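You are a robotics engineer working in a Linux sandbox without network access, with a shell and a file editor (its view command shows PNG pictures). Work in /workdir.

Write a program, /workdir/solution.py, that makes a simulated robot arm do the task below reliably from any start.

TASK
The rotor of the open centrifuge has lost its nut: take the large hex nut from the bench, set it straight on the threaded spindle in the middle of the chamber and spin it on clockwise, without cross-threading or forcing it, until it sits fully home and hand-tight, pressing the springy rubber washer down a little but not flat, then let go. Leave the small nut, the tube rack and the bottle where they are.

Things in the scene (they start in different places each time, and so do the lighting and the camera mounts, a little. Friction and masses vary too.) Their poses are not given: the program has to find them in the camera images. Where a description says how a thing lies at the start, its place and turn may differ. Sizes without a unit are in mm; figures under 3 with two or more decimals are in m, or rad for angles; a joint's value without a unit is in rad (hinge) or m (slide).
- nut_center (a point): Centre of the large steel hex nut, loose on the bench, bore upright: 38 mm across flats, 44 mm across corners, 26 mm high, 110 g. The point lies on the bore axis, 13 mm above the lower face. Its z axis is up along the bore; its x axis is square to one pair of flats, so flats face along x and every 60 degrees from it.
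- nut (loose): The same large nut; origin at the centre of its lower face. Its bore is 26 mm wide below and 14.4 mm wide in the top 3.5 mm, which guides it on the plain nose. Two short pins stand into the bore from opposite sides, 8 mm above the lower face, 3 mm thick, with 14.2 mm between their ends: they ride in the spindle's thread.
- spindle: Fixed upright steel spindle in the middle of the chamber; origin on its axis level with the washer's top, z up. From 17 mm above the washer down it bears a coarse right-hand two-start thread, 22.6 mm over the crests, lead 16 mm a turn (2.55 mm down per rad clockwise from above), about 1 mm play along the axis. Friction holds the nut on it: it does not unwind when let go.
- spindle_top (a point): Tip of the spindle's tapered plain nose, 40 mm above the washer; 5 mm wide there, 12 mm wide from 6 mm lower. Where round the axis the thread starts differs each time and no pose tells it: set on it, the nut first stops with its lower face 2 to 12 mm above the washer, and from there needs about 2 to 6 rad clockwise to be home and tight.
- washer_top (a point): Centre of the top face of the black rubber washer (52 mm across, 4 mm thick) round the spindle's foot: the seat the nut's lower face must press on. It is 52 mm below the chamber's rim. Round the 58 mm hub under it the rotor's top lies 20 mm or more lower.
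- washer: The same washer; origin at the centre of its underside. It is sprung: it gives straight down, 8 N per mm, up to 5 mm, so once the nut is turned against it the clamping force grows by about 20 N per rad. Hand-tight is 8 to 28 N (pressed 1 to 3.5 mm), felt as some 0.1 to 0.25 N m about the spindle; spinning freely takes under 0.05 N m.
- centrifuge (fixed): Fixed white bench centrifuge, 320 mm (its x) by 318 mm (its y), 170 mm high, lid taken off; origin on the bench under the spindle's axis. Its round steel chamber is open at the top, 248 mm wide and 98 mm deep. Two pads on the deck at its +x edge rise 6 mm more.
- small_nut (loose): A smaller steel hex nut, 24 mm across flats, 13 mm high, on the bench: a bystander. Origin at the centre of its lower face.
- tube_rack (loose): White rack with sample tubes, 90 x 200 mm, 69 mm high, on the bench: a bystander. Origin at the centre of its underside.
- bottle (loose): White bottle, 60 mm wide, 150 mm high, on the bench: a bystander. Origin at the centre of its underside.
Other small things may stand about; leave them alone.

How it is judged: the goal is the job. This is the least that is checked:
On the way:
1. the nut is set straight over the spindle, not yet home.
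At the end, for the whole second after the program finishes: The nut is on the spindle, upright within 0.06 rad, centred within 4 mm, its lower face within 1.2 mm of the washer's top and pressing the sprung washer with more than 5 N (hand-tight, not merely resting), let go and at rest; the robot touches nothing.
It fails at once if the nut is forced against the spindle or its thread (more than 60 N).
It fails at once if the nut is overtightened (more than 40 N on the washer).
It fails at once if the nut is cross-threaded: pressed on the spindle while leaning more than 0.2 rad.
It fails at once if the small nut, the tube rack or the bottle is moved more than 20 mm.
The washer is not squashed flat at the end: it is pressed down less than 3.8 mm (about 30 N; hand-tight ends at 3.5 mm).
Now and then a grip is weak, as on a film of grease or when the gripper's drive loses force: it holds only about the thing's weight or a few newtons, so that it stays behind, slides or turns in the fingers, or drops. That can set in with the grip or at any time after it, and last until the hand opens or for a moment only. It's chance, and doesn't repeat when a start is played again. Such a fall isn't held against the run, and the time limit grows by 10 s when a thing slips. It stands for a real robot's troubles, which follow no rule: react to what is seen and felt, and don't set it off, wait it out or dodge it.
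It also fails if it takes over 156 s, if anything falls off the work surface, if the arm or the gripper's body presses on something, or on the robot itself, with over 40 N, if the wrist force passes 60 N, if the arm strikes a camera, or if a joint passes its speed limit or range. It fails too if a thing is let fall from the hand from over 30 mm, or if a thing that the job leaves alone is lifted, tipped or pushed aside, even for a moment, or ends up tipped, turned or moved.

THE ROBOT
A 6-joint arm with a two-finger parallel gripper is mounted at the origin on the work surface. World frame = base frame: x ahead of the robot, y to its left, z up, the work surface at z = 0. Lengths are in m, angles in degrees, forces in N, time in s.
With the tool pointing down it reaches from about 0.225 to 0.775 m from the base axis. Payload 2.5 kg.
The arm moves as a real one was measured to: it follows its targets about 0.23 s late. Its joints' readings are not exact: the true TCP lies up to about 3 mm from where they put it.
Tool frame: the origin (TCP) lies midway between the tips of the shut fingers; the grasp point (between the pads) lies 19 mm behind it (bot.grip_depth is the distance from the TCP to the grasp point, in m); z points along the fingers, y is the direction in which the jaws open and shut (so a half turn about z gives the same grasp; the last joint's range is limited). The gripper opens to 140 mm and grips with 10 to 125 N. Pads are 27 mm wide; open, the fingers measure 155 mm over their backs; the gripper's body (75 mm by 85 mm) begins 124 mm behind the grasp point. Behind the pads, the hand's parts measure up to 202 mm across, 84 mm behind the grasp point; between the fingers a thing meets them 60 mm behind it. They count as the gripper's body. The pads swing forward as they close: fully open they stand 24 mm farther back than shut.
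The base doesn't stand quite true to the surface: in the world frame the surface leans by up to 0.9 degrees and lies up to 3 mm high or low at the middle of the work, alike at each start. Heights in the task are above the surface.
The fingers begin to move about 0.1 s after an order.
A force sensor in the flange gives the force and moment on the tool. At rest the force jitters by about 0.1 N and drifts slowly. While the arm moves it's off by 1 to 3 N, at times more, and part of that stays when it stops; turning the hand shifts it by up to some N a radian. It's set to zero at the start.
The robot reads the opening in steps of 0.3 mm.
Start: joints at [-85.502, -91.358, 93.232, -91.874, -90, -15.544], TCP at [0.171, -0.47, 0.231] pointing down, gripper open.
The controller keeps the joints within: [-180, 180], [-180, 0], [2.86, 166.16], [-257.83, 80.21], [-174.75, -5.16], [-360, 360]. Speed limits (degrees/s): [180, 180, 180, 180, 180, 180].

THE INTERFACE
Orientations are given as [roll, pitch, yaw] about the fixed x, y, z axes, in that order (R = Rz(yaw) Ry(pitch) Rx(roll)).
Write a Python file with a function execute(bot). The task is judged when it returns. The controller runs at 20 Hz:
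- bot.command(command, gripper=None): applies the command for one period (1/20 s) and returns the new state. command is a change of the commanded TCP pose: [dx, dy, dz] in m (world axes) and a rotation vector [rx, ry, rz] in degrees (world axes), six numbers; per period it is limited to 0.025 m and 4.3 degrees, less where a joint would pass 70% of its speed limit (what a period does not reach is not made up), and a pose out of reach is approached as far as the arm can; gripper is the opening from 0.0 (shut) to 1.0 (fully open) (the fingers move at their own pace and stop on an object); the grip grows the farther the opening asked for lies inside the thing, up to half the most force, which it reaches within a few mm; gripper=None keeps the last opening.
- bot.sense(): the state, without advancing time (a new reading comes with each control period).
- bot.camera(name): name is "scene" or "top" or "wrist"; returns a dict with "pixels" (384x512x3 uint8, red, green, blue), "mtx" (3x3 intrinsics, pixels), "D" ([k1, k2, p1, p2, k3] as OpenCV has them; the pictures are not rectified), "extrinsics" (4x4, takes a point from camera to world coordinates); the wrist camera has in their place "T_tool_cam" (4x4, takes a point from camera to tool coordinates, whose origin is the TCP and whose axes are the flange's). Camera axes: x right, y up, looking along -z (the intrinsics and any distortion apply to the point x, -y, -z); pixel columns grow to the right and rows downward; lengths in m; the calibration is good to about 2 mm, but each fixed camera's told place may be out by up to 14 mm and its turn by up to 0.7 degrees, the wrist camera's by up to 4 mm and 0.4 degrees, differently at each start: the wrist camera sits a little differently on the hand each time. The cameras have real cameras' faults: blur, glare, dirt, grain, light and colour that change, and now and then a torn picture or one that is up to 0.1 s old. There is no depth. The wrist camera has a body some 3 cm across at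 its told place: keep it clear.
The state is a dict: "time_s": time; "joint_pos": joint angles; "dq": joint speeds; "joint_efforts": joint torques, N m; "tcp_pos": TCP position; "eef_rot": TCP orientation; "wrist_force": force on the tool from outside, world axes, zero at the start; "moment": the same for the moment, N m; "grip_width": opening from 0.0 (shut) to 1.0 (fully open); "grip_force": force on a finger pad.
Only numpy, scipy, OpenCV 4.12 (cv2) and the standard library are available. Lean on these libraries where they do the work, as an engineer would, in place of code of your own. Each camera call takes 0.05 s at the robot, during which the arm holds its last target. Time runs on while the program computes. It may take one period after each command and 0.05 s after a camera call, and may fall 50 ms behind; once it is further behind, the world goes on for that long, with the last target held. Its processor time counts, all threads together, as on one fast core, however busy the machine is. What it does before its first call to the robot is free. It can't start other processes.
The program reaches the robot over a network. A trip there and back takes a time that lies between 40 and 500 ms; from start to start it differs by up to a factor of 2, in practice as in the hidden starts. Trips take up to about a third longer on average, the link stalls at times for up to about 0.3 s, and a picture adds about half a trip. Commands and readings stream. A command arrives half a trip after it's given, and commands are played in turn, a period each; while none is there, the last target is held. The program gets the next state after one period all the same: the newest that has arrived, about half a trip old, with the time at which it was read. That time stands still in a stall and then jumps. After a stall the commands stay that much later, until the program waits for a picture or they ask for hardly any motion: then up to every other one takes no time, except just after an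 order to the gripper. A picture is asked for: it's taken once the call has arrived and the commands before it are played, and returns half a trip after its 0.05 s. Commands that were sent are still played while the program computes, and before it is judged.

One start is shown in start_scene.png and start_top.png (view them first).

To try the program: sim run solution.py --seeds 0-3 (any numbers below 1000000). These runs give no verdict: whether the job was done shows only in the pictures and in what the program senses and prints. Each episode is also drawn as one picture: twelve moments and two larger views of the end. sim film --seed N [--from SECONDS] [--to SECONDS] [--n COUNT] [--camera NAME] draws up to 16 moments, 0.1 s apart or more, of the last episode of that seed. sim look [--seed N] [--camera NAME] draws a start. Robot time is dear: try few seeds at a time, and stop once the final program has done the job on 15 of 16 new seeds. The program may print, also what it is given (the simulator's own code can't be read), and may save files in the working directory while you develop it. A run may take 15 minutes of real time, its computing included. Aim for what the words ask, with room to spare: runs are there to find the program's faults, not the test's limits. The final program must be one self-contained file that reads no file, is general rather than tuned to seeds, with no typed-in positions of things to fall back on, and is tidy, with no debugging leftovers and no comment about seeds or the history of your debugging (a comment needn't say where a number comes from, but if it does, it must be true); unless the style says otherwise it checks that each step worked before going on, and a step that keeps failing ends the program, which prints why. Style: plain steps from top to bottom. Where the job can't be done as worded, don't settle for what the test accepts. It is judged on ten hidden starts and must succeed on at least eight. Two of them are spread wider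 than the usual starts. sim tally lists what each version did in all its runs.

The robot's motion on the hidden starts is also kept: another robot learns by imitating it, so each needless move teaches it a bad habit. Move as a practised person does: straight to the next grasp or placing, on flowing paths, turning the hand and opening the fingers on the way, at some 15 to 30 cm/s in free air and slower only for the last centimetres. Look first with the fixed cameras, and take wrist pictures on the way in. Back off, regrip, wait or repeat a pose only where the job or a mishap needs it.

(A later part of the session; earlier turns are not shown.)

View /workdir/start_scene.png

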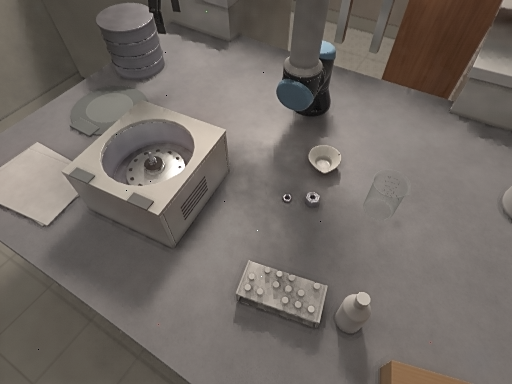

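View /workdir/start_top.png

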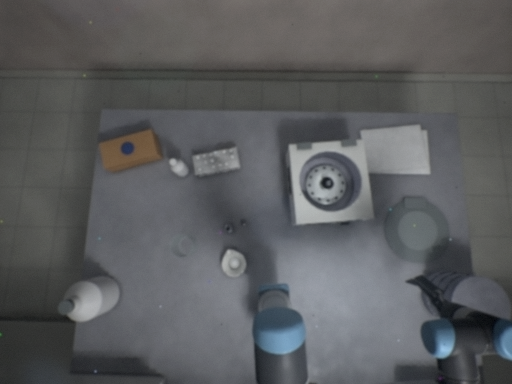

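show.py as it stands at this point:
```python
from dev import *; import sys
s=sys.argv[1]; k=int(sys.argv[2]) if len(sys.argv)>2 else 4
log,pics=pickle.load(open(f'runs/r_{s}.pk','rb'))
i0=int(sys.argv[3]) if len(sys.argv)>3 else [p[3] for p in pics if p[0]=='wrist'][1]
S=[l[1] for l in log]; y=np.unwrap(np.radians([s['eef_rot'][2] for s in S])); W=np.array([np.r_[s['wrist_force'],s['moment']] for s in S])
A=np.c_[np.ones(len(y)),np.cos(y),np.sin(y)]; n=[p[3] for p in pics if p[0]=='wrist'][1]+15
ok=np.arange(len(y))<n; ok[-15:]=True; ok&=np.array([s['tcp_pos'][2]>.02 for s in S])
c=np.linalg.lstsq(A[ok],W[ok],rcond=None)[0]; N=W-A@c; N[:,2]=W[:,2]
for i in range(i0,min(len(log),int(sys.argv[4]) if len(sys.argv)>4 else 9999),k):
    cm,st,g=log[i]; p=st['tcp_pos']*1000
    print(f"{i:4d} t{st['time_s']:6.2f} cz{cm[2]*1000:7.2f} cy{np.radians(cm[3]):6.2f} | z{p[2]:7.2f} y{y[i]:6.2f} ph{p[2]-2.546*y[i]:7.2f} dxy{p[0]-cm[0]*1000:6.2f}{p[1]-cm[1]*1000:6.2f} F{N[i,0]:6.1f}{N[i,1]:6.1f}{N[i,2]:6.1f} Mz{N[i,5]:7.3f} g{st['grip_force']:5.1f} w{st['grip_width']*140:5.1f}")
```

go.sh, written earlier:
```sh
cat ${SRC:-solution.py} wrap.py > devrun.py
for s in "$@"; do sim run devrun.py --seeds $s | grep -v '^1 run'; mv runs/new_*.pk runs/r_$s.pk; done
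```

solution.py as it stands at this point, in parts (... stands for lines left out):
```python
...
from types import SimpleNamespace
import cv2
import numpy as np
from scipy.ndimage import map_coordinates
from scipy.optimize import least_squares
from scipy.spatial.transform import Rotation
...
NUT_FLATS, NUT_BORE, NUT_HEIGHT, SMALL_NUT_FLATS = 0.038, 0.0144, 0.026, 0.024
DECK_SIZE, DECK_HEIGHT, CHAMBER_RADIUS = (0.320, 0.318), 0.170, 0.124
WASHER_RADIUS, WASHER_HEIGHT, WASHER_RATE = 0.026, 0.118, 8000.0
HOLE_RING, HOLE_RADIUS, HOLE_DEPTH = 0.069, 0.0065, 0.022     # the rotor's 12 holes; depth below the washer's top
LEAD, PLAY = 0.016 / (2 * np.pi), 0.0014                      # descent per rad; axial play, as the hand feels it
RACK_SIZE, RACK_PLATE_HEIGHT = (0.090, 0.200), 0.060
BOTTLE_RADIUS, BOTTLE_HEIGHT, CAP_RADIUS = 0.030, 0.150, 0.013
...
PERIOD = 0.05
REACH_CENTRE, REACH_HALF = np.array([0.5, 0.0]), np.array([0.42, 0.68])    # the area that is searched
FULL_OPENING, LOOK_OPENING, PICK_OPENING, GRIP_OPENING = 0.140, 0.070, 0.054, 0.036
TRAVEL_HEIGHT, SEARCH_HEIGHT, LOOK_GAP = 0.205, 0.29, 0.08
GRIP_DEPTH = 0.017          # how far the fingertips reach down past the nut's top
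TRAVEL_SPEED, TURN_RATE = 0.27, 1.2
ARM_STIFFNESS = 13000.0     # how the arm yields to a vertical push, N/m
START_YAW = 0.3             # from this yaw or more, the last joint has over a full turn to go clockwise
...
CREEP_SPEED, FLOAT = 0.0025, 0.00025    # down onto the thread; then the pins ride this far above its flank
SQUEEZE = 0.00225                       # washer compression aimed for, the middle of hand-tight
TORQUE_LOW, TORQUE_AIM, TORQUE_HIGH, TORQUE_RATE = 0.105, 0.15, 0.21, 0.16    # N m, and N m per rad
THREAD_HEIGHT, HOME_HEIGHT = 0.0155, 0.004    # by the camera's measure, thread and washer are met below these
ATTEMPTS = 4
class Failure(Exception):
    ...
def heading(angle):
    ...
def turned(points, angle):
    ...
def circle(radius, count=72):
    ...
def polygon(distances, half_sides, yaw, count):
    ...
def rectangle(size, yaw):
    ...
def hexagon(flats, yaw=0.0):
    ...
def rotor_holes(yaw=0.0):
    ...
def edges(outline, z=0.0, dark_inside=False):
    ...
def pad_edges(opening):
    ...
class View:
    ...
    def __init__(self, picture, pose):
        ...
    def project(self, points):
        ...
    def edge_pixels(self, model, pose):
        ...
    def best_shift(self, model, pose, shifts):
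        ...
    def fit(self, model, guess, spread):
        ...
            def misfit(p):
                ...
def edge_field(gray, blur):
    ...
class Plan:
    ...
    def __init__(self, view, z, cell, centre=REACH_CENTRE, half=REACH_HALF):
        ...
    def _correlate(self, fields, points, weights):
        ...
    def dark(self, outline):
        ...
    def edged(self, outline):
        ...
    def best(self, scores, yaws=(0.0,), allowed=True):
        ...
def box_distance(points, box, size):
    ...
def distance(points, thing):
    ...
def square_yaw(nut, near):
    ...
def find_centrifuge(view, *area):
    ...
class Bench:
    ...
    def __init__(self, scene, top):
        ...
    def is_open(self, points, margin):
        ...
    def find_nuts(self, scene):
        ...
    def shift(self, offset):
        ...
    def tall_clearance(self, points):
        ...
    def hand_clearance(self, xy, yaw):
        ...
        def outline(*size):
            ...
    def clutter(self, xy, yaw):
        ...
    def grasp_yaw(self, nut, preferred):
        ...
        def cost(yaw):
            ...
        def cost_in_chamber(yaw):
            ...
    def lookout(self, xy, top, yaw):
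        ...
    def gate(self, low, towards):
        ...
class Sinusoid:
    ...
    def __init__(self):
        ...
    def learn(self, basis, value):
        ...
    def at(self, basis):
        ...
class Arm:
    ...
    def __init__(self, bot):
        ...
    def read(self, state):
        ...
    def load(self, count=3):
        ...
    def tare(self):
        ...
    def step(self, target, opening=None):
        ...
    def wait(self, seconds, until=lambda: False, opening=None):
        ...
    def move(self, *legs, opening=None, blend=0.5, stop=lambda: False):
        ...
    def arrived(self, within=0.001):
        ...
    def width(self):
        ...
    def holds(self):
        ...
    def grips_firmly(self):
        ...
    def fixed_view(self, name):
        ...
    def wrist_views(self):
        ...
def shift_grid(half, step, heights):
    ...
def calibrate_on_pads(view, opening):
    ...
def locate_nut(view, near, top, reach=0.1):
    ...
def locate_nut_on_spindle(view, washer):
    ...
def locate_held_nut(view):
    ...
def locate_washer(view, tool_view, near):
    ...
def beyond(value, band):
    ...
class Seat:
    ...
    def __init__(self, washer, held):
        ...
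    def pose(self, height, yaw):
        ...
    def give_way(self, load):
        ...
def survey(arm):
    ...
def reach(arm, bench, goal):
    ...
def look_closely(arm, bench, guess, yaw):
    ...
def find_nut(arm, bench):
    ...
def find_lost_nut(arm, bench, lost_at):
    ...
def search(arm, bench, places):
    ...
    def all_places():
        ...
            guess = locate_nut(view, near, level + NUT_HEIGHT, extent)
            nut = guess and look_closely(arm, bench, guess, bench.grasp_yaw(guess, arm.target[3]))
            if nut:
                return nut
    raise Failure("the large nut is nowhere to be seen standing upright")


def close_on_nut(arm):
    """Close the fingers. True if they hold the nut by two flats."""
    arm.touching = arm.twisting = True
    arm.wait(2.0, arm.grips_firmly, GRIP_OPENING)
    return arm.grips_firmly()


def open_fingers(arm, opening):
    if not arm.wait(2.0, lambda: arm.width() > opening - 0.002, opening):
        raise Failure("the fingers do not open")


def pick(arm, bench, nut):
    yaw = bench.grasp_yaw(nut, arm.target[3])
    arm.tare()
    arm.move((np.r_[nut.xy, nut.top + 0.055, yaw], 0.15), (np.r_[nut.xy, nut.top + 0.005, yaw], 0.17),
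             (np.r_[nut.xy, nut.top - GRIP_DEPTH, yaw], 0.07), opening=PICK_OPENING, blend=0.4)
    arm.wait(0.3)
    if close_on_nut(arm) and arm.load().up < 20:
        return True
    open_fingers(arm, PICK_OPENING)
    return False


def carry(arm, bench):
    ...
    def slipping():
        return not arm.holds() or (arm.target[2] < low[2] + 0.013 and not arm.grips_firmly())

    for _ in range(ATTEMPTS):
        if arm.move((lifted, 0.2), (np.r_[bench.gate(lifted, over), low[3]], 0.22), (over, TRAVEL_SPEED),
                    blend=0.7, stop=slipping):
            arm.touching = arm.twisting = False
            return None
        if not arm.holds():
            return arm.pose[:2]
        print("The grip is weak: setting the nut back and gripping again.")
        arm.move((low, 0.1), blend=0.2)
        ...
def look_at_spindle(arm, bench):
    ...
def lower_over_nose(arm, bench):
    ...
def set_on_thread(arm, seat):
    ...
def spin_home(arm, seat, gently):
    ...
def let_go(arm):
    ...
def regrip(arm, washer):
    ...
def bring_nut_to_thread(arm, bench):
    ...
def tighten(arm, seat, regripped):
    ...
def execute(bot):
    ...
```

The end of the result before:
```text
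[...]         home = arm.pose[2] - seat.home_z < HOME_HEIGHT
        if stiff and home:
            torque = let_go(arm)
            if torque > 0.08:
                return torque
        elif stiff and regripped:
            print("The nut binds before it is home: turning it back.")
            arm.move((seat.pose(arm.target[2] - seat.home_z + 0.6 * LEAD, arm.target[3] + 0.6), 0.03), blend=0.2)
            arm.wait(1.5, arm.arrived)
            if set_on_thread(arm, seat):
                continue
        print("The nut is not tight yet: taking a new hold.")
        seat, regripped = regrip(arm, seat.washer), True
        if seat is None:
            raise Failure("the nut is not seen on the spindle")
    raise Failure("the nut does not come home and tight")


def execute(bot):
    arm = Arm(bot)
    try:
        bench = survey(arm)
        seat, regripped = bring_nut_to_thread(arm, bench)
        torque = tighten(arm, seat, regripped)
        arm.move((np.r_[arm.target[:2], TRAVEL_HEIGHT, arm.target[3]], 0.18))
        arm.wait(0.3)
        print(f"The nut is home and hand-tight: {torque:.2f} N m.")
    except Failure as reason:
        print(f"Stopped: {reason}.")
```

```bash
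cd /workdir; python3 - <<'E'
for fn in ('solution.py','dbg_solution.py'):
    s=open(fn).read()
    i=s.index("def close_on_nut"); j=s.index("def pick(")
    s=s[:i]+'''def open_fingers(arm, opening):
    if not arm.wait(2.0, lambda: arm.width() > opening - 0.002, opening):
        raise Failure("the fingers do not open")


def close_on_nut(arm):
    """Close the fingers, a second time if the grip is weak. True if they hold the nut firmly by two flats."""
    arm.touching = arm.twisting = True
    if not arm.wait(1.5, arm.grips_firmly, GRIP_OPENING) and arm.holds():
        open_fingers(arm, PICK_OPENING)
        arm.wait(1.5, arm.grips_firmly, GRIP_OPENING)
    return arm.grips_firmly()


'''+s[j:]
    s=s.replace("def open_fingers(arm, opening):\n    if not arm.wait(2.0, lambda: arm.width() > opening - 0.002, opening):","def open_fingers(arm):\n    if not arm.wait(2.0, lambda: arm.width() > PICK_OPENING - 0.002, PICK_OPENING):").replace("open_fingers(arm, PICK_OPENING)","open_fingers(arm)")
    open(fn,'w').write(s)
E
echo None > fault.txt; cp dbg_solution.py hack.py; cat >> hack.py <<'E'
_sv=survey
def survey(arm):
    b=_sv(arm); b.nuts[0].xy=b.small_nut.xy.copy(); return b
E
SRC=hack.py bash go.sh 20 | grep -v drawn; sed -n 295,535p solution.py
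```

```text
seed 20: ran (39.22 s, 2.73 s of it while the program computed)
  peaks (forces smoothed over 0.04 s; joint_speed as a share of its limit): {'wrist_N': 12.71, 'joint_speed': 0.34}
  printed:
    DBG pads [-0.49  0.9  -0.89] 0.83
    DBG nut [428.6 152.9  32.3 610.5] 0.95 0.54
    DBG nut [429.1 153.   34.2 664.3] 0.94 0.57
    DBG nut [430.8 414.8  20.4 863.1] 1.87 0.97
    DBG nut [430.2 410.9  22.2 869.1] 1.87 1.0
    DBG pick 0.34 0.35 0.131
    DBG washer [ 431.6 -217.7  115.     2.5] [-0.  8.] 0.66 0.93 101
    DBG held [  0.6  -0.1 -17.   -2.5] 0.8
    DBG contact 8.41 peak 12.8 [-3.1  1. ] -0.044
    DBG onset -1.29 4.9 0.033 [0.3 1.8]
    DBG tight -3.44 0.5 0.157 [ 0.5 -4.1] 0.04 [ 0.  -0.1] [0.7 0.1]
    DBG let go 0.159 -0.002
    The nut is home and hand-tight: 0.16 N m.
            return xy + rectangle(size, yaw)[0]

        pads, links = outline(0.027, PICK_OPENING + 0.015), outline(0.036, 0.115)
        return min(self.tall_clearance(np.vstack([outline(0.04, 0.164), outline(0.08, 0.09)])).min(),
                   box_distance(links, self.rack, RACK_SIZE).min(),
                   distance(pads, self.small_nut).min() - 0.014)

    def clutter(self, xy, yaw):
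        """How busy the bench looks where the fingers will be, from 0 to 1."""
        local = np.abs(turned(self.overhead.xy - xy - self.overhead_shift, -yaw))
        beside = (local[..., 0] < 0.03) & (local[..., 1] > 0.045) & (local[..., 1] < 0.11)
        return np.mean(self.overhead.gx[beside] ** 2 + self.overhead.gy[beside] ** 2)

    def grasp_yaw(self, nut, preferred):
        """The hand's yaw across that pair of flats which leaves the most room."""
        def cost(yaw):
            return (50 * max(0.0, 0.03 - self.hand_clearance(nut.xy, yaw)) + 0.6 * self.clutter(nut.xy, yaw)
                    + 0.1 * abs(yaw - preferred))

        def cost_in_chamber(yaw):
            return abs(np.dot(heading(yaw + np.pi / 2), nut.xy - self.spindle))

        yaws = square_yaw(nut, preferred) + np.array([0, -1, 1]) * np.pi / 3
        if nut.top < 0.05:
            return min(yaws, key=cost)
        return min(yaws, key=cost_in_chamber) if nut.top < DECK_HEIGHT else yaws[0]

    def lookout(self, xy, top, yaw):
        """Where the hand stands for a close look at a nut: a little short of it, and off anything tall."""
        height = max(top + LOOK_GAP, TRAVEL_HEIGHT if top > 0.05 else 0)
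        for reach in np.arange(0, 0.15, 0.005):
            places = xy - 0.01 * heading(yaw) + circle(reach, 24)[0]
            gaps = self.tall_clearance(places)
            if gaps.max() > 0.085 or height >= TRAVEL_HEIGHT:
                break
        return np.r_[places[gaps.argmax()], height, yaw]

    def gate(self, low, towards):
        """The point at travel height from which the hand can slant down to a low point."""
        way = towards[:2] - low[:2]
        line = low[:2] + np.linspace(0, 0.12, 13)[:, None] * way / max(np.linalg.norm(way), 0.12)
        clear = np.cumprod(self.tall_clearance(line) > 0.125).sum()
        return np.r_[line[max(clear - 1, 0)], max(TRAVEL_HEIGHT, low[2])]


# ---------------------------------------------------------------- the arm

class Sinusoid:
    """A running least-squares fit. The sensor's bias is a sinusoid of the hand's yaw."""

    def __init__(self):
        self.normal, self.sums = 1e-2 * np.eye(3, dtype=complex), np.zeros(3, complex)

    def learn(self, basis, value):
        self.normal += np.outer(basis.conj(), basis)
        self.sums += basis.conj() * value

    def at(self, basis):
        return basis @ np.linalg.solve(self.normal, self.sums)


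class Arm:
    """Smooth motion, pictures, and the load on the hand with the sensor's bias taken out."""

    def __init__(self, bot):
        self.bot, self.state = bot, bot.sense()
        self.target = np.r_[self.state["tcp_pos"], np.radians(self.state["eef_rot"][2])]
        self.pose = self.target.copy()
        self.opening = self.state["grip_width"] * FULL_OPENING
        self.camera_shift = None
        self.readings = []         # rows of [time, z, yaw, Fx, Fy, Fz, Mz]
        self.force_zero = np.zeros(3)
        self.force_bias, self.torque_bias = Sinusoid(), Sinusoid()
        self.touching = self.twisting = False    # while these are off, the readings teach the biases
        self.read(self.state)

    def read(self, state):
        self.state = state
        yaw = self.pose[3] + (np.radians(state["eef_rot"][2]) - self.pose[3] + np.pi) % (2 * np.pi) - np.pi
        self.pose = np.r_[state["tcp_pos"], yaw]
        if not self.readings or state["time_s"] > self.readings[-1][0]:
            self.readings.append([state["time_s"], *self.pose[2:], *state["wrist_force"], state["moment"][2]])
            if not self.touching:
                self.force_bias.learn(np.array([1, np.exp(1j * yaw), 0]), complex(*state["wrist_force"][:2]))
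            if not self.twisting:
                self.torque_bias.learn(np.r_[1, heading(yaw)], state["moment"][2])

    def load(self, count=3):
        """The means of the last readings: height, yaw, sideways force, upward force and torque about z."""
        _, z, yaw, fx, fy, fz, mz = np.mean(self.readings[-count:], 0)
        side = complex(fx, fy) - self.force_bias.at(np.array([1, np.exp(1j * yaw), 0]))
        force = np.array([side.real, side.imag, fz]) - self.force_zero
        return SimpleNamespace(z=z, yaw=yaw, side=force[:2], up=force[2],
                               torque=mz - self.torque_bias.at(np.r_[1, heading(yaw)]).real)

    def tare(self):
        load = self.load(6)
        self.force_zero += [*load.side, load.up]

    def step(self, target, opening=None):
        change = target - self.target
        order = None if opening in (None, self.opening) else opening / FULL_OPENING
        self.target, self.opening = np.array(target), opening or self.opening
        self.read(self.bot.command([*change[:3], 0, 0, np.degrees(change[3])], order))

    def wait(self, seconds, until=lambda: False, opening=None):
        for _ in range(round(seconds / PERIOD)):
            self.step(self.target, opening)
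            if until():
                return True
        return False

    def move(self, *legs, opening=None, blend=0.5, stop=lambda: False):
        """Run through legs of (pose, speed) with rounded corners. False if stopped on the way."""
        poses = np.array([self.target] + [pose for pose, _ in legs])
        times = np.cumsum([0] + [max(np.linalg.norm(d[:3]) / speed, abs(d[3]) / TURN_RATE, 1e-3)
                                 for d, (_, speed) in zip(np.diff(poses, axis=0), legs)])
        window = np.hanning(round(blend / PERIOD) + 2)[1:-1]
        ticks = np.arange(2 - len(window), times[-1] / PERIOD + len(window)) * PERIOD
        path = np.transpose([np.convolve(np.interp(ticks, times, p), window / window.sum(), "valid") for p in poses.T])
        for pose in path:
            velocity = pose - self.target
            self.step(pose, opening)
            if stop():
                for share in (0.6, 0.3):
                    self.step(self.target + share * velocity)
                return False
        return True

    def arrived(self, within=0.001):
        error = self.pose - self.target
        return np.linalg.norm(error[:3]) < within and abs(error[3]) < 10 * within

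    def width(self):
        return self.state["grip_width"] * FULL_OPENING

    def holds(self):
        return self.width() > GRIP_OPENING + 0.0004

    def grips_firmly(self):
        return self.holds() and self.width() < NUT_FLATS + 0.0006 and self.state["grip_force"] > 12

    def fixed_view(self, name):
        picture = self.bot.camera(name)
        return View(picture, picture["extrinsics"])

    def wrist_views(self):
        """One wrist picture, taken at rest, as a view in the world and as one in the tool frame."""
        self.wait(1.5, lambda: self.arrived(0.003))    # the rest is made up while the call is on its way
        picture = self.bot.camera("wrist")
        self.read(self.bot.sense())
        if not self.arrived():
            self.wait(0.6, self.arrived)
        if not self.touching and not self.arrived():
            self.target = self.pose.copy()
        mount = np.array(picture["T_tool_cam"])
        if self.camera_shift is None and self.opening == LOOK_OPENING:
            self.camera_shift = calibrate_on_pads(View(picture, mount), self.width())
        if self.camera_shift is not None:
            mount[:3, 3] += self.camera_shift
        tool = np.eye(4)
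        tool[:3, :3] = Rotation.from_euler("xyz", self.state["eef_rot"], degrees=True).as_matrix()
        tool[:3, 3] = self.state["tcp_pos"]
        return View(picture, tool @ mount), View(picture, mount)


# ---------------------------------------------------------------- close looks with the wrist camera

def shift_grid(half, step, heights):
    steps = np.arange(-half, half + step / 2, step)
    return np.stack(np.meshgrid(steps, steps, heights), -1).reshape(-1, 3)


def calibrate_on_pads(view, opening):
    """How far the camera sits from its told place, from where it sees the pads. None if unclear."""
    model = pad_edges(opening)
    guess = view.best_shift(model, np.zeros(4), shift_grid(0.007, 0.0005, [0.0]))
    pose, quality = view.fit(model, guess, np.array([0.003, 0.003, 0.0004, 1e-4]))
    return -pose[:3] if quality > 0.4 else None


def locate_nut(view, near, top, reach=0.1):
    """The top face of an upright nut near a place and a height. None if there is none."""
    plan, yaws = Plan(view, top, max(0.0008, reach / 200), near, reach), np.radians(np.arange(0, 60, 6))
    match = plan.best([plan.edged(hexagon(NUT_FLATS, yaw)) + plan.dark(hexagon(NUT_BORE, yaw))
                       - 0.5 * np.maximum(plan.edged(hexagon(SMALL_NUT_FLATS, yaw)), 0) for yaw in yaws], yaws)
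    model = np.vstack([edges(hexagon(NUT_FLATS)), edges(hexagon(NUT_BORE), dark_inside=True)])
    pose, quality = view.fit(model, np.r_[match.xy, top, match.yaw], np.array([0.01, 0.01, 0.004, 0.3]))
    if match.score < 1.25 or quality < 0.65 or abs(pose[2] - top) > 0.014:
        return None
    return SimpleNamespace(xy=pose[:2], top=pose[2], yaw=pose[3])


def locate_nut_on_spindle(view, washer):
    """The top face of a nut that sits on the spindle. None if there is none."""
    matches, yaws = [], np.radians(np.arange(0, 60, 4))
    for top in washer[2] + NUT_HEIGHT + np.arange(-0.004, 0.0161, 0.002):
        plan = Plan(view, top, 0.0006, washer, 0.035)
        matches.append(plan.best([plan.edged(hexagon(NUT_FLATS, yaw)) for yaw in yaws], yaws,
                                 np.linalg.norm(plan.xy - washer[:2], axis=-1) < 0.002))
        matches[-1].top = top
    match = max(matches, key=lambda m: m.score)
    pose, quality = view.fit(edges(hexagon(NUT_FLATS)), np.r_[match.xy, match.top, match.yaw],
                             np.array([0.001, 0.001, 0.002, 0.1]))
    return SimpleNamespace(xy=pose[:2], top=pose[2], yaw=pose[3]) if match.score > 0.25 and quality > 0.45 else None


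def locate_held_nut(view):
    """The centre of the held nut's lower face in the tool frame. None if it does not sit square."""
    points, normals = outline = hexagon(NUT_FLATS, np.pi / 2)
    front = normals[:, 0] > 0.4
    model = np.vstack([edges(outline), edges(hexagon(NUT_BORE, np.pi / 2)),
                       edges((points[front], normals[front]), NUT_HEIGHT)])
    model = model[np.abs(model[:, 3]) < 0.9]    # edges along the pads say nothing about a slide
    fits = []
    for slide in (0.0, 0.004, 0.007, 0.010, 0.013):
        pose, quality = view.fit(model, np.array([0, 0, slide - GRIP_DEPTH, 0]), np.array([0.001, 0.0005, 1e-5, 0.01]))
        # The nut was gripped in the middle, and has most likely not slid.
        fits.append((quality - 80 * abs(pose[0]) + 0.1 * (slide == 0), quality, pose))
    _, quality, pose = max(fits, key=lambda fit: fit[0])
    return pose[:3] + [0, 0, NUT_HEIGHT] if quality > 0.4 else None


def locate_washer(view, tool_view, near):
    """The centre of the washer's top, from its rim and the rotor's holes. None if they are not seen."""
    plan, yaws = Plan(view, WASHER_HEIGHT - HOLE_DEPTH, 0.001, near, 0.14), np.radians(np.arange(0, 30, 2.5))
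    match = plan.best([plan.dark(rotor_holes(yaw)) for yaw in yaws], yaws)
    model = np.vstack([edges(rotor_holes(), -HOLE_DEPTH, True), edges(circle(WASHER_RADIUS, 36), 0.0, True)])
    pose = np.r_[match.xy, WASHER_HEIGHT, match.yaw]
    hand = tool_view.project(np.array([[0.024, 0, 0.008], [0.014, 0.035, 0], [0.018, 0.1, -0.07], [-0.06, 0.1, -0.07],
                                       [-0.06, -0.1, -0.07], [0.018, -0.1, -0.07], [0.014, -0.035, 0]]))
    model = model[[cv2.pointPolygonTest(hand.astype(np.float32), tuple(p), False) < 0
                   for p in view.edge_pixels(model, pose)[0]]]
    if match.score < 0.3 or len(model) < 40:
        return None
    pose, quality = view.fit(model, pose, np.array([0.01, 0.01, 0.01, 0.1]))
    return pose[:3] if quality > 0.55 else None


# ---------------------------------------------------------------- the nut on the spindle
```

```bash
cd /workdir; grep -c DBG solution.py; sim run solution.py --seeds 200-207 | grep -v "printed:" | cut -c1-170
```

```text
0
seed 200: ran (34.54 s, 1.81 s of it while the program computed)
  peaks (forces smoothed over 0.04 s; joint_speed as a share of its limit): {'wrist_N': 20.33, 'joint_speed': 0.4}
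    The nut is home and hand-tight: 0.20 N m.
seed 201: ran (32.28 s, 1.83 s of it while the program computed)
  peaks (forces smoothed over 0.04 s; joint_speed as a share of its limit): {'wrist_N': 17.06, 'joint_speed': 0.34}
    The nut is home and hand-tight: 0.14 N m.
seed 202: ran (33.66 s, 1.82 s of it while the program computed)
  peaks (forces smoothed over 0.04 s; joint_speed as a share of its limit): {'wrist_N': 17.45, 'joint_speed': 0.33}
    The nut is home and hand-tight: 0.16 N m.
seed 203: ran (32.19 s, 1.85 s of it while the program computed)
  peaks (forces smoothed over 0.04 s; joint_speed as a share of its limit): {'wrist_N': 11.51, 'joint_speed': 0.33}
    The nut is home and hand-tight: 0.14 N m.
seed 204: ran (32.37 s, 1.74 s of it while the program computed)
  peaks (forces smoothed over 0.04 s; joint_speed as a share of its limit): {'wrist_N': 9.73, 'joint_speed': 0.34}
    The nut is home and hand-tight: 0.17 N m.
seed 205: ran (32.83 s, 1.82 s of it while the program computed)
  peaks (forces smoothed over 0.04 s; joint_speed as a share of its limit): {'wrist_N': 9.52, 'joint_speed': 0.34}
    The nut is home and hand-tight: 0.13 N m.
seed 206: ran (32.19 s, 1.77 s of it while the program computed)
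  peaks (forces smoothed over 0.04 s; joint_speed as a share of its limit): {'wrist_N': 10.36, 'joint_speed': 0.34}
    The nut is home and hand-tight: 0.22 N m.
seed 207: ran (35.56 s, 1.8 s of it while the program computed)
  peaks (forces smoothed over 0.04 s; joint_speed as a share of its limit): {'wrist_N': 15.49, 'joint_speed': 0.34}
    The nut is home and hand-tight: 0.17 N m.
seed 200 drawn, picture: /workdir/pics/film_79_200.png
seed 201 drawn, picture: /workdir/pics/film_79_201.png
seed 202 drawn, picture: /workdir/pics/film_79_202.png
seed 203 drawn, picture: /workdir/pics/film_79_203.png
seed 204 drawn, picture: /workdir/pics/film_79_204.png
seed 205 drawn, picture: /workdir/pics/film_79_205.png
seed 206 drawn, picture: /workdir/pics/film_79_206.png
seed 207 drawn, picture: /workdir/pics/film_79_207.png
8 run
```

```bash
cd /workdir; SRC=dbg_solution.py bash go.sh 206 200 | grep -v drawn; n=$(python3 -c "import pickle;print(len(pickle.load(open('runs/r_206.pk','rb'))[0]))"); python3 show.py 206 4 $((n-130)) $((n-20)) | cut -c1-130;n=$(python3 -c "import pickle;print(len(pickle.load(open('runs/r_200.pk','rb'))[0]))"); python3 show.py 200 4 $((n-130)) $((n-20)) | cut -c1-130
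```

```text
seed 206: ran (32.49 s, 1.9 s of it while the program computed)
  peaks (forces smoothed over 0.04 s; joint_speed as a share of its limit): {'wrist_N': 12.92, 'joint_speed': 0.34}
  printed:
    DBG pads [1.48 0.97 0.08] 0.72
    DBG nut [545.3 173.   20.  836.1] 1.85 0.87
    DBG pick 0.35 0.31 0.073
    DBG washer [ 556.7 -152.6  114.5  409.8] [ 3. -8.] 0.71 0.99 95
    DBG held [  0.   -0.4 -17.  -46.3] 0.47
    DBG contact 7.92 peak 12.5 [-4.7  1.4] -0.034
    DBG onset -2.95 4.5 0.062 [ 0.5 -1.4]
    DBG tight -5.11 2.7 0.213 [-1.1 -3.9] 0.05 [ 0.  -0.2] [0.3 0.4]
    DBG let go 0.24 -0.026
    The nut is home and hand-tight: 0.24 N m.
seed 200: ran (34.54 s, 1.81 s of it while the program computed)
  peaks (forces smoothed over 0.04 s; joint_speed as a share of its limit): {'wrist_N': 20.0, 'joint_speed': 0.4}
  printed:
    DBG pads [ 0.62 -0.25  1.79] 0.89
    DBG nut [530.1 186.1  22.7  55.3] 1.84 0.99
    DBG pick -0.35 -0.47 0.034
    DBG washer [ 466.1 -176.4  115.1  323.3] [4. 6.] 0.7 0.94 98
    DBG held [ -0.    0.2 -17.   -1. ] 0.68
    DBG contact 6.37 peak 19.5 [-6.4  1.4] -0.062
    DBG onset -1.13 4.9 0.05 [-1.4  2. ]
    DBG tight -3.35 -3.2 0.195 [ 5.1 -3.7] 0.04 [-0.  -0.2] [ 0.3 -0.1]
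    DBG let go 0.187 0.008
    The nut is home and hand-tight: 0.19 N m.
 403 t 24.39 cz 122.88 cy -3.05 | z 123.92 y -2.61 ph 130.56 dxy -0.16  0.00 F   0.8   0.9  -0.2 Mz  0.023 g 24.4 w 36.8
 407 t 24.59 cz 122.55 cy -3.18 | z 123.61 y -2.74 ph 130.58 dxy -0.12  0.02 F   0.6   0.7  -0.1 Mz  0.024 g 24.4 w 36.8
 411 t 24.79 cz 122.22 cy -3.31 | z 123.29 y -2.87 ph 130.59 dxy -0.10  0.03 F   1.5  -0.1  -0.6 Mz  0.018 g 24.4 w 36.8
 415 t 24.97 cz 121.89 cy -3.44 | z 123.02 y -2.98 ph 130.61 dxy -0.08  0.03 F   1.3  -0.2  -0.3 Mz  0.030 g 24.4 w 36.8
 419 t 25.15 cz 121.56 cy -3.57 | z 122.73 y -3.10 ph 130.63 dxy -0.05  0.01 F   1.8  -0.4  -0.4 Mz  0.010 g 24.4 w 36.8
 423 t 25.34 cz 121.22 cy -3.70 | z 122.42 y -3.23 ph 130.63 dxy -0.04  0.01 F   2.1  -0.3  -0.5 Mz  0.006 g 24.4 w 36.8
 427 t 25.52 cz 120.89 cy -3.83 | z 122.12 y -3.34 ph 130.64 dxy -0.05 -0.01 F   1.9  -0.8  -1.3 Mz -0.005 g 24.4 w 36.8
 431 t 25.75 cz 120.56 cy -3.96 | z 121.76 y -3.49 ph 130.65 dxy -0.05 -0.02 F   2.4  -0.7  -0.7 Mz  0.003 g 24.4 w 36.8
 435 t 25.91 cz 120.23 cy -4.09 | z 121.49 y -3.59 ph 130.64 dxy -0.07 -0.00 F   1.3  -1.2  -1.1 Mz  0.013 g 24.4 w 36.8
 439 t 26.18 cz 119.90 cy -4.22 | z 121.09 y -3.77 ph 130.68 dxy -0.03  0.01 F   1.5  -1.7   0.2 Mz  0.025 g 24.5 w 36.8
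 443 t 26.36 cz 119.57 cy -4.35 | z 120.86 y -3.88 ph 130.74 dxy  0.05  0.03 F   1.4  -0.7   0.5 Mz  0.022 g 24.5 w 36.8
 447 t 26.59 cz 119.24 cy -4.48 | z 120.56 y -4.03 ph 130.83 dxy  0.14  0.01 F   1.5  -1.0   1.5 Mz  0.038 g 24.6 w 36.8
 451 t 26.77 cz 118.91 cy -4.61 | z 120.36 y -4.15 ph 130.91 dxy  0.21 -0.04 F   1.1  -0.9   2.4 Mz  0.042 g 24.7 w 36.8
 455 t 26.97 cz 118.58 cy -4.74 | z 120.08 y -4.28 ph 130.96 dxy  0.27 -0.10 F   0.6  -1.8   3.4 Mz  0.059 g 24.7 w 36.8
 459 t 27.13 cz 118.32 cy -4.84 | z 119.87 y -4.38 ph 131.02 dxy  0.31 -0.13 F   0.7  -1.8   3.4 Mz  0.073 g 24.8 w 36.8
 463 t 27.34 cz 118.23 cy -4.93 | z 119.65 y -4.51 ph 131.13 dxy  0.37 -0.22 F  -0.3  -2.0   4.9 Mz  0.087 g 24.9 w 36.8
 467 t 27.49 cz 118.12 cy -5.06 | z 119.43 y -4.61 ph 131.16 dxy  0.41 -0.31 F  -0.1  -2.4   4.5 Mz  0.107 g 24.9 w 36.8
 471 t 27.77 cz 118.03 cy -5.19 | z 119.10 y -4.77 ph 131.25 dxy  0.43 -0.40 F  -0.8  -2.1   6.3 Mz  0.113 g 25.0 w 36.8
 475 t 27.92 cz 118.09 cy -5.25 | z 118.99 y -4.84 ph 131.33 dxy  0.45 -0.42 F  -1.3  -2.8   5.9 Mz  0.132 g 25.0 w 36.8
 479 t 28.19 cz 118.25 cy -5.27 | z 118.75 y -5.00 ph 131.49 dxy  0.32 -0.64 F  -1.4  -5.2   4.3 Mz  0.181 g 24.9 w 36.8
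 483 t 28.38 cz 118.35 cy -5.28 | z 118.55 y -5.12 ph 131.58 dxy  0.24 -0.58 F  -1.6  -4.1   3.3 Mz  0.193 g 24.8 w 36.8
 487 t 28.57 cz 118.35 cy -5.28 | z 118.43 y -5.21 ph 131.68 dxy  0.20 -0.45 F  -1.1  -3.9   2.9 Mz  0.192 g 24.7 w 36.8
 491 t 28.77 cz 118.35 cy -5.28 | z 118.40 y -5.25 ph 131.77 dxy  0.13 -0.38 F  -1.0  -4.5   1.3 Mz  0.210 g 24.6 w 36.8
 495 t 28.98 cz 118.35 cy -5.28 | z 118.40 y -5.27 ph 131.83 dxy  0.05 -0.42 F  -0.6  -4.2  -0.2 Mz  0.240 g 24.5 w 36.8
 499 t 29.18 cz 118.35 cy -5.28 | z 118.41 y -5.28 ph 131.85 dxy  0.03 -0.45 F  -0.6  -3.8  -0.5 Mz  0.261 g 24.5 w 36.8
 503 t 29.38 cz 118.35 cy -5.28 | z 118.34 y -5.28 ph 131.77 dxy  0.00 -0.00 F   0.1  -0.4   0.4 Mz -0.018 g  0.0 w 54.0
 507 t 29.57 cz 118.35 cy -5.28 | z 118.35 y -5.28 ph 131.78 dxy  0.00  0.01 F   0.1  -0.3   0.5 Mz -0.025 g  0.0 w 54.0
 511 t 29.76 cz 123.52 cy -5.28 | z 118.35 y -5.28 ph 131.78 dxy -0.00 -0.00 F   0.1  -0.4   0.4 Mz -0.006 g  0.0 w 54.0
 418 t 26.14 cz 124.15 cy -2.17 | z 125.61 y -1.55 ph 129.56 dxy -0.13  0.17 F   0.4   0.2  -1.5 Mz -0.007 g 23.5 w 36.8
 422 t 26.35 cz 123.82 cy -2.30 | z 125.20 y -1.72 ph 129.57 dxy -0.11  0.17 F   0.3   0.4  -1.3 Mz -0.009 g 23.5 w 36.8
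 426 t 26.40 cz 123.48 cy -2.43 | z 125.10 y -1.75 ph 129.56 dxy -0.11  0.20 F  -0.3   0.6  -1.9 Mz -0.017 g 23.5 w 36.8
 430 t 26.76 cz 123.15 cy -2.56 | z 124.49 y -1.99 ph 129.57 dxy -0.08  0.17 F   0.5   1.0  -1.5 Mz -0.018 g 23.5 w 36.8
 434 t 26.93 cz 122.82 cy -2.69 | z 124.22 y -2.10 ph 129.56 dxy -0.06  0.18 F  -0.2   0.1  -1.6 Mz -0.003 g 23.5 w 36.8
 438 t 27.12 cz 122.49 cy -2.82 | z 123.92 y -2.22 ph 129.57 dxy -0.04  0.18 F   0.0   0.1  -1.3 Mz  0.000 g 23.5 w 36.8
 442 t 27.37 cz 122.16 cy -2.95 | z 123.52 y -2.37 ph 129.57 dxy -0.03  0.18 F   0.1   0.9  -1.1 Mz -0.017 g 23.5 w 36.8
 446 t 27.52 cz 121.83 cy -3.08 | z 123.25 y -2.48 ph 129.56 dxy -0.02  0.17 F   0.0  -0.5  -1.5 Mz -0.018 g 23.5 w 36.8
 450 t 27.71 cz 121.50 cy -3.21 | z 122.96 y -2.60 ph 129.57 dxy  0.00  0.18 F   0.1   0.1  -0.7 Mz  0.010 g 23.6 w 36.8
 454 t 27.97 cz 121.17 cy -3.34 | z 122.63 y -2.76 ph 129.67 dxy  0.03  0.20 F  -0.5   1.2   0.8 Mz  0.021 g 23.7 w 36.8
 458 t 28.12 cz 120.89 cy -3.45 | z 122.43 y -2.87 ph 129.73 dxy  0.07  0.19 F  -1.3   1.5   1.8 Mz  0.036 g 23.8 w 36.8
 462 t 28.36 cz 120.74 cy -3.51 | z 122.15 y -3.02 ph 129.84 dxy  0.15  0.14 F  -1.1   1.2   3.7 Mz  0.047 g 23.9 w 36.8
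 466 t 28.57 cz 120.68 cy -3.62 | z 121.90 y -3.15 ph 129.93 dxy  0.27  0.08 F  -0.2   1.7   4.4 Mz  0.089 g 24.0 w 36.8
 470 t 28.73 cz 120.57 cy -3.75 | z 121.69 y -3.26 ph 129.99 dxy  0.38  0.02 F   0.7   1.5   4.4 Mz  0.085 g 24.0 w 36.8
 474 t 28.92 cz 120.47 cy -3.87 | z 121.48 y -3.37 ph 130.07 dxy  0.45 -0.06 F   0.9   0.9   5.1 Mz  0.103 g 24.0 w 36.8
 478 t 29.13 cz 120.53 cy -3.94 | z 121.34 y -3.47 ph 130.17 dxy  0.53 -0.14 F   0.8   0.6   5.9 Mz  0.116 g 24.0 w 36.8
 482 t 29.32 cz 120.69 cy -3.96 | z 121.24 y -3.55 ph 130.27 dxy  0.61 -0.20 F   2.2  -0.7   3.2 Mz  0.123 g 23.9 w 36.8
 486 t 29.55 cz 120.71 cy -3.97 | z 121.03 y -3.68 ph 130.40 dxy  0.56 -0.22 F   3.2  -1.8   1.8 Mz  0.143 g 23.7 w 36.8
 490 t 29.67 cz 120.70 cy -3.98 | z 120.91 y -3.76 ph 130.47 dxy  0.46 -0.20 F   2.1  -1.5   1.1 Mz  0.156 g 23.6 w 36.8
 494 t 29.87 cz 120.70 cy -3.98 | z 120.79 y -3.87 ph 130.64 dxy  0.44 -0.27 F   4.5  -3.4  -1.6 Mz  0.206 g 23.4 w 36.8
 498 t 30.16 cz 120.70 cy -3.98 | z 120.72 y -3.95 ph 130.76 dxy  0.26 -0.23 F   5.1  -4.3  -4.9 Mz  0.198 g 23.3 w 36.8
 502 t 30.33 cz 120.70 cy -3.98 | z 120.70 y -3.96 ph 130.79 dxy  0.13 -0.14 F   4.4  -4.3  -5.1 Mz  0.174 g 23.3 w 36.8
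 506 t 30.52 cz 120.70 cy -3.98 | z 120.68 y -3.97 ph 130.79 dxy  0.11 -0.12 F   3.9  -3.9  -5.4 Mz  0.184 g 23.3 w 36.8
 510 t 30.76 cz 120.70 cy -3.98 | z 120.66 y -3.98 ph 130.79 dxy  0.13 -0.13 F   3.5  -3.5  -5.0 Mz  0.178 g 23.3 w 36.8
 514 t 30.88 cz 120.70 cy -3.98 | z 120.65 y -3.98 ph 130.78 dxy  0.15 -0.14 F   3.0  -3.1  -4.6 Mz  0.207 g 23.3 w 36.8
 518 t 31.11 cz 120.70 cy -3.98 | z 120.68 y -3.98 ph 130.81 dxy -0.03  0.01 F   0.1   0.0  -0.4 Mz -0.004 g  0.0 w 54.0
 522 t 31.29 cz 120.70 cy -3.98 | z 120.69 y -3.98 ph 130.82 dxy -0.01  0.00 F   0.2  -0.0  -0.2 Mz  0.007 g  0.0 w 54.0
 526 t 31.53 cz 125.88 cy -3.98 | z 120.69 y -3.98 ph 130.82 dxy -0.00  0.01 F  -0.0  -0.1  -0.4 Mz  0.004 g  0.0 w 54.0
```

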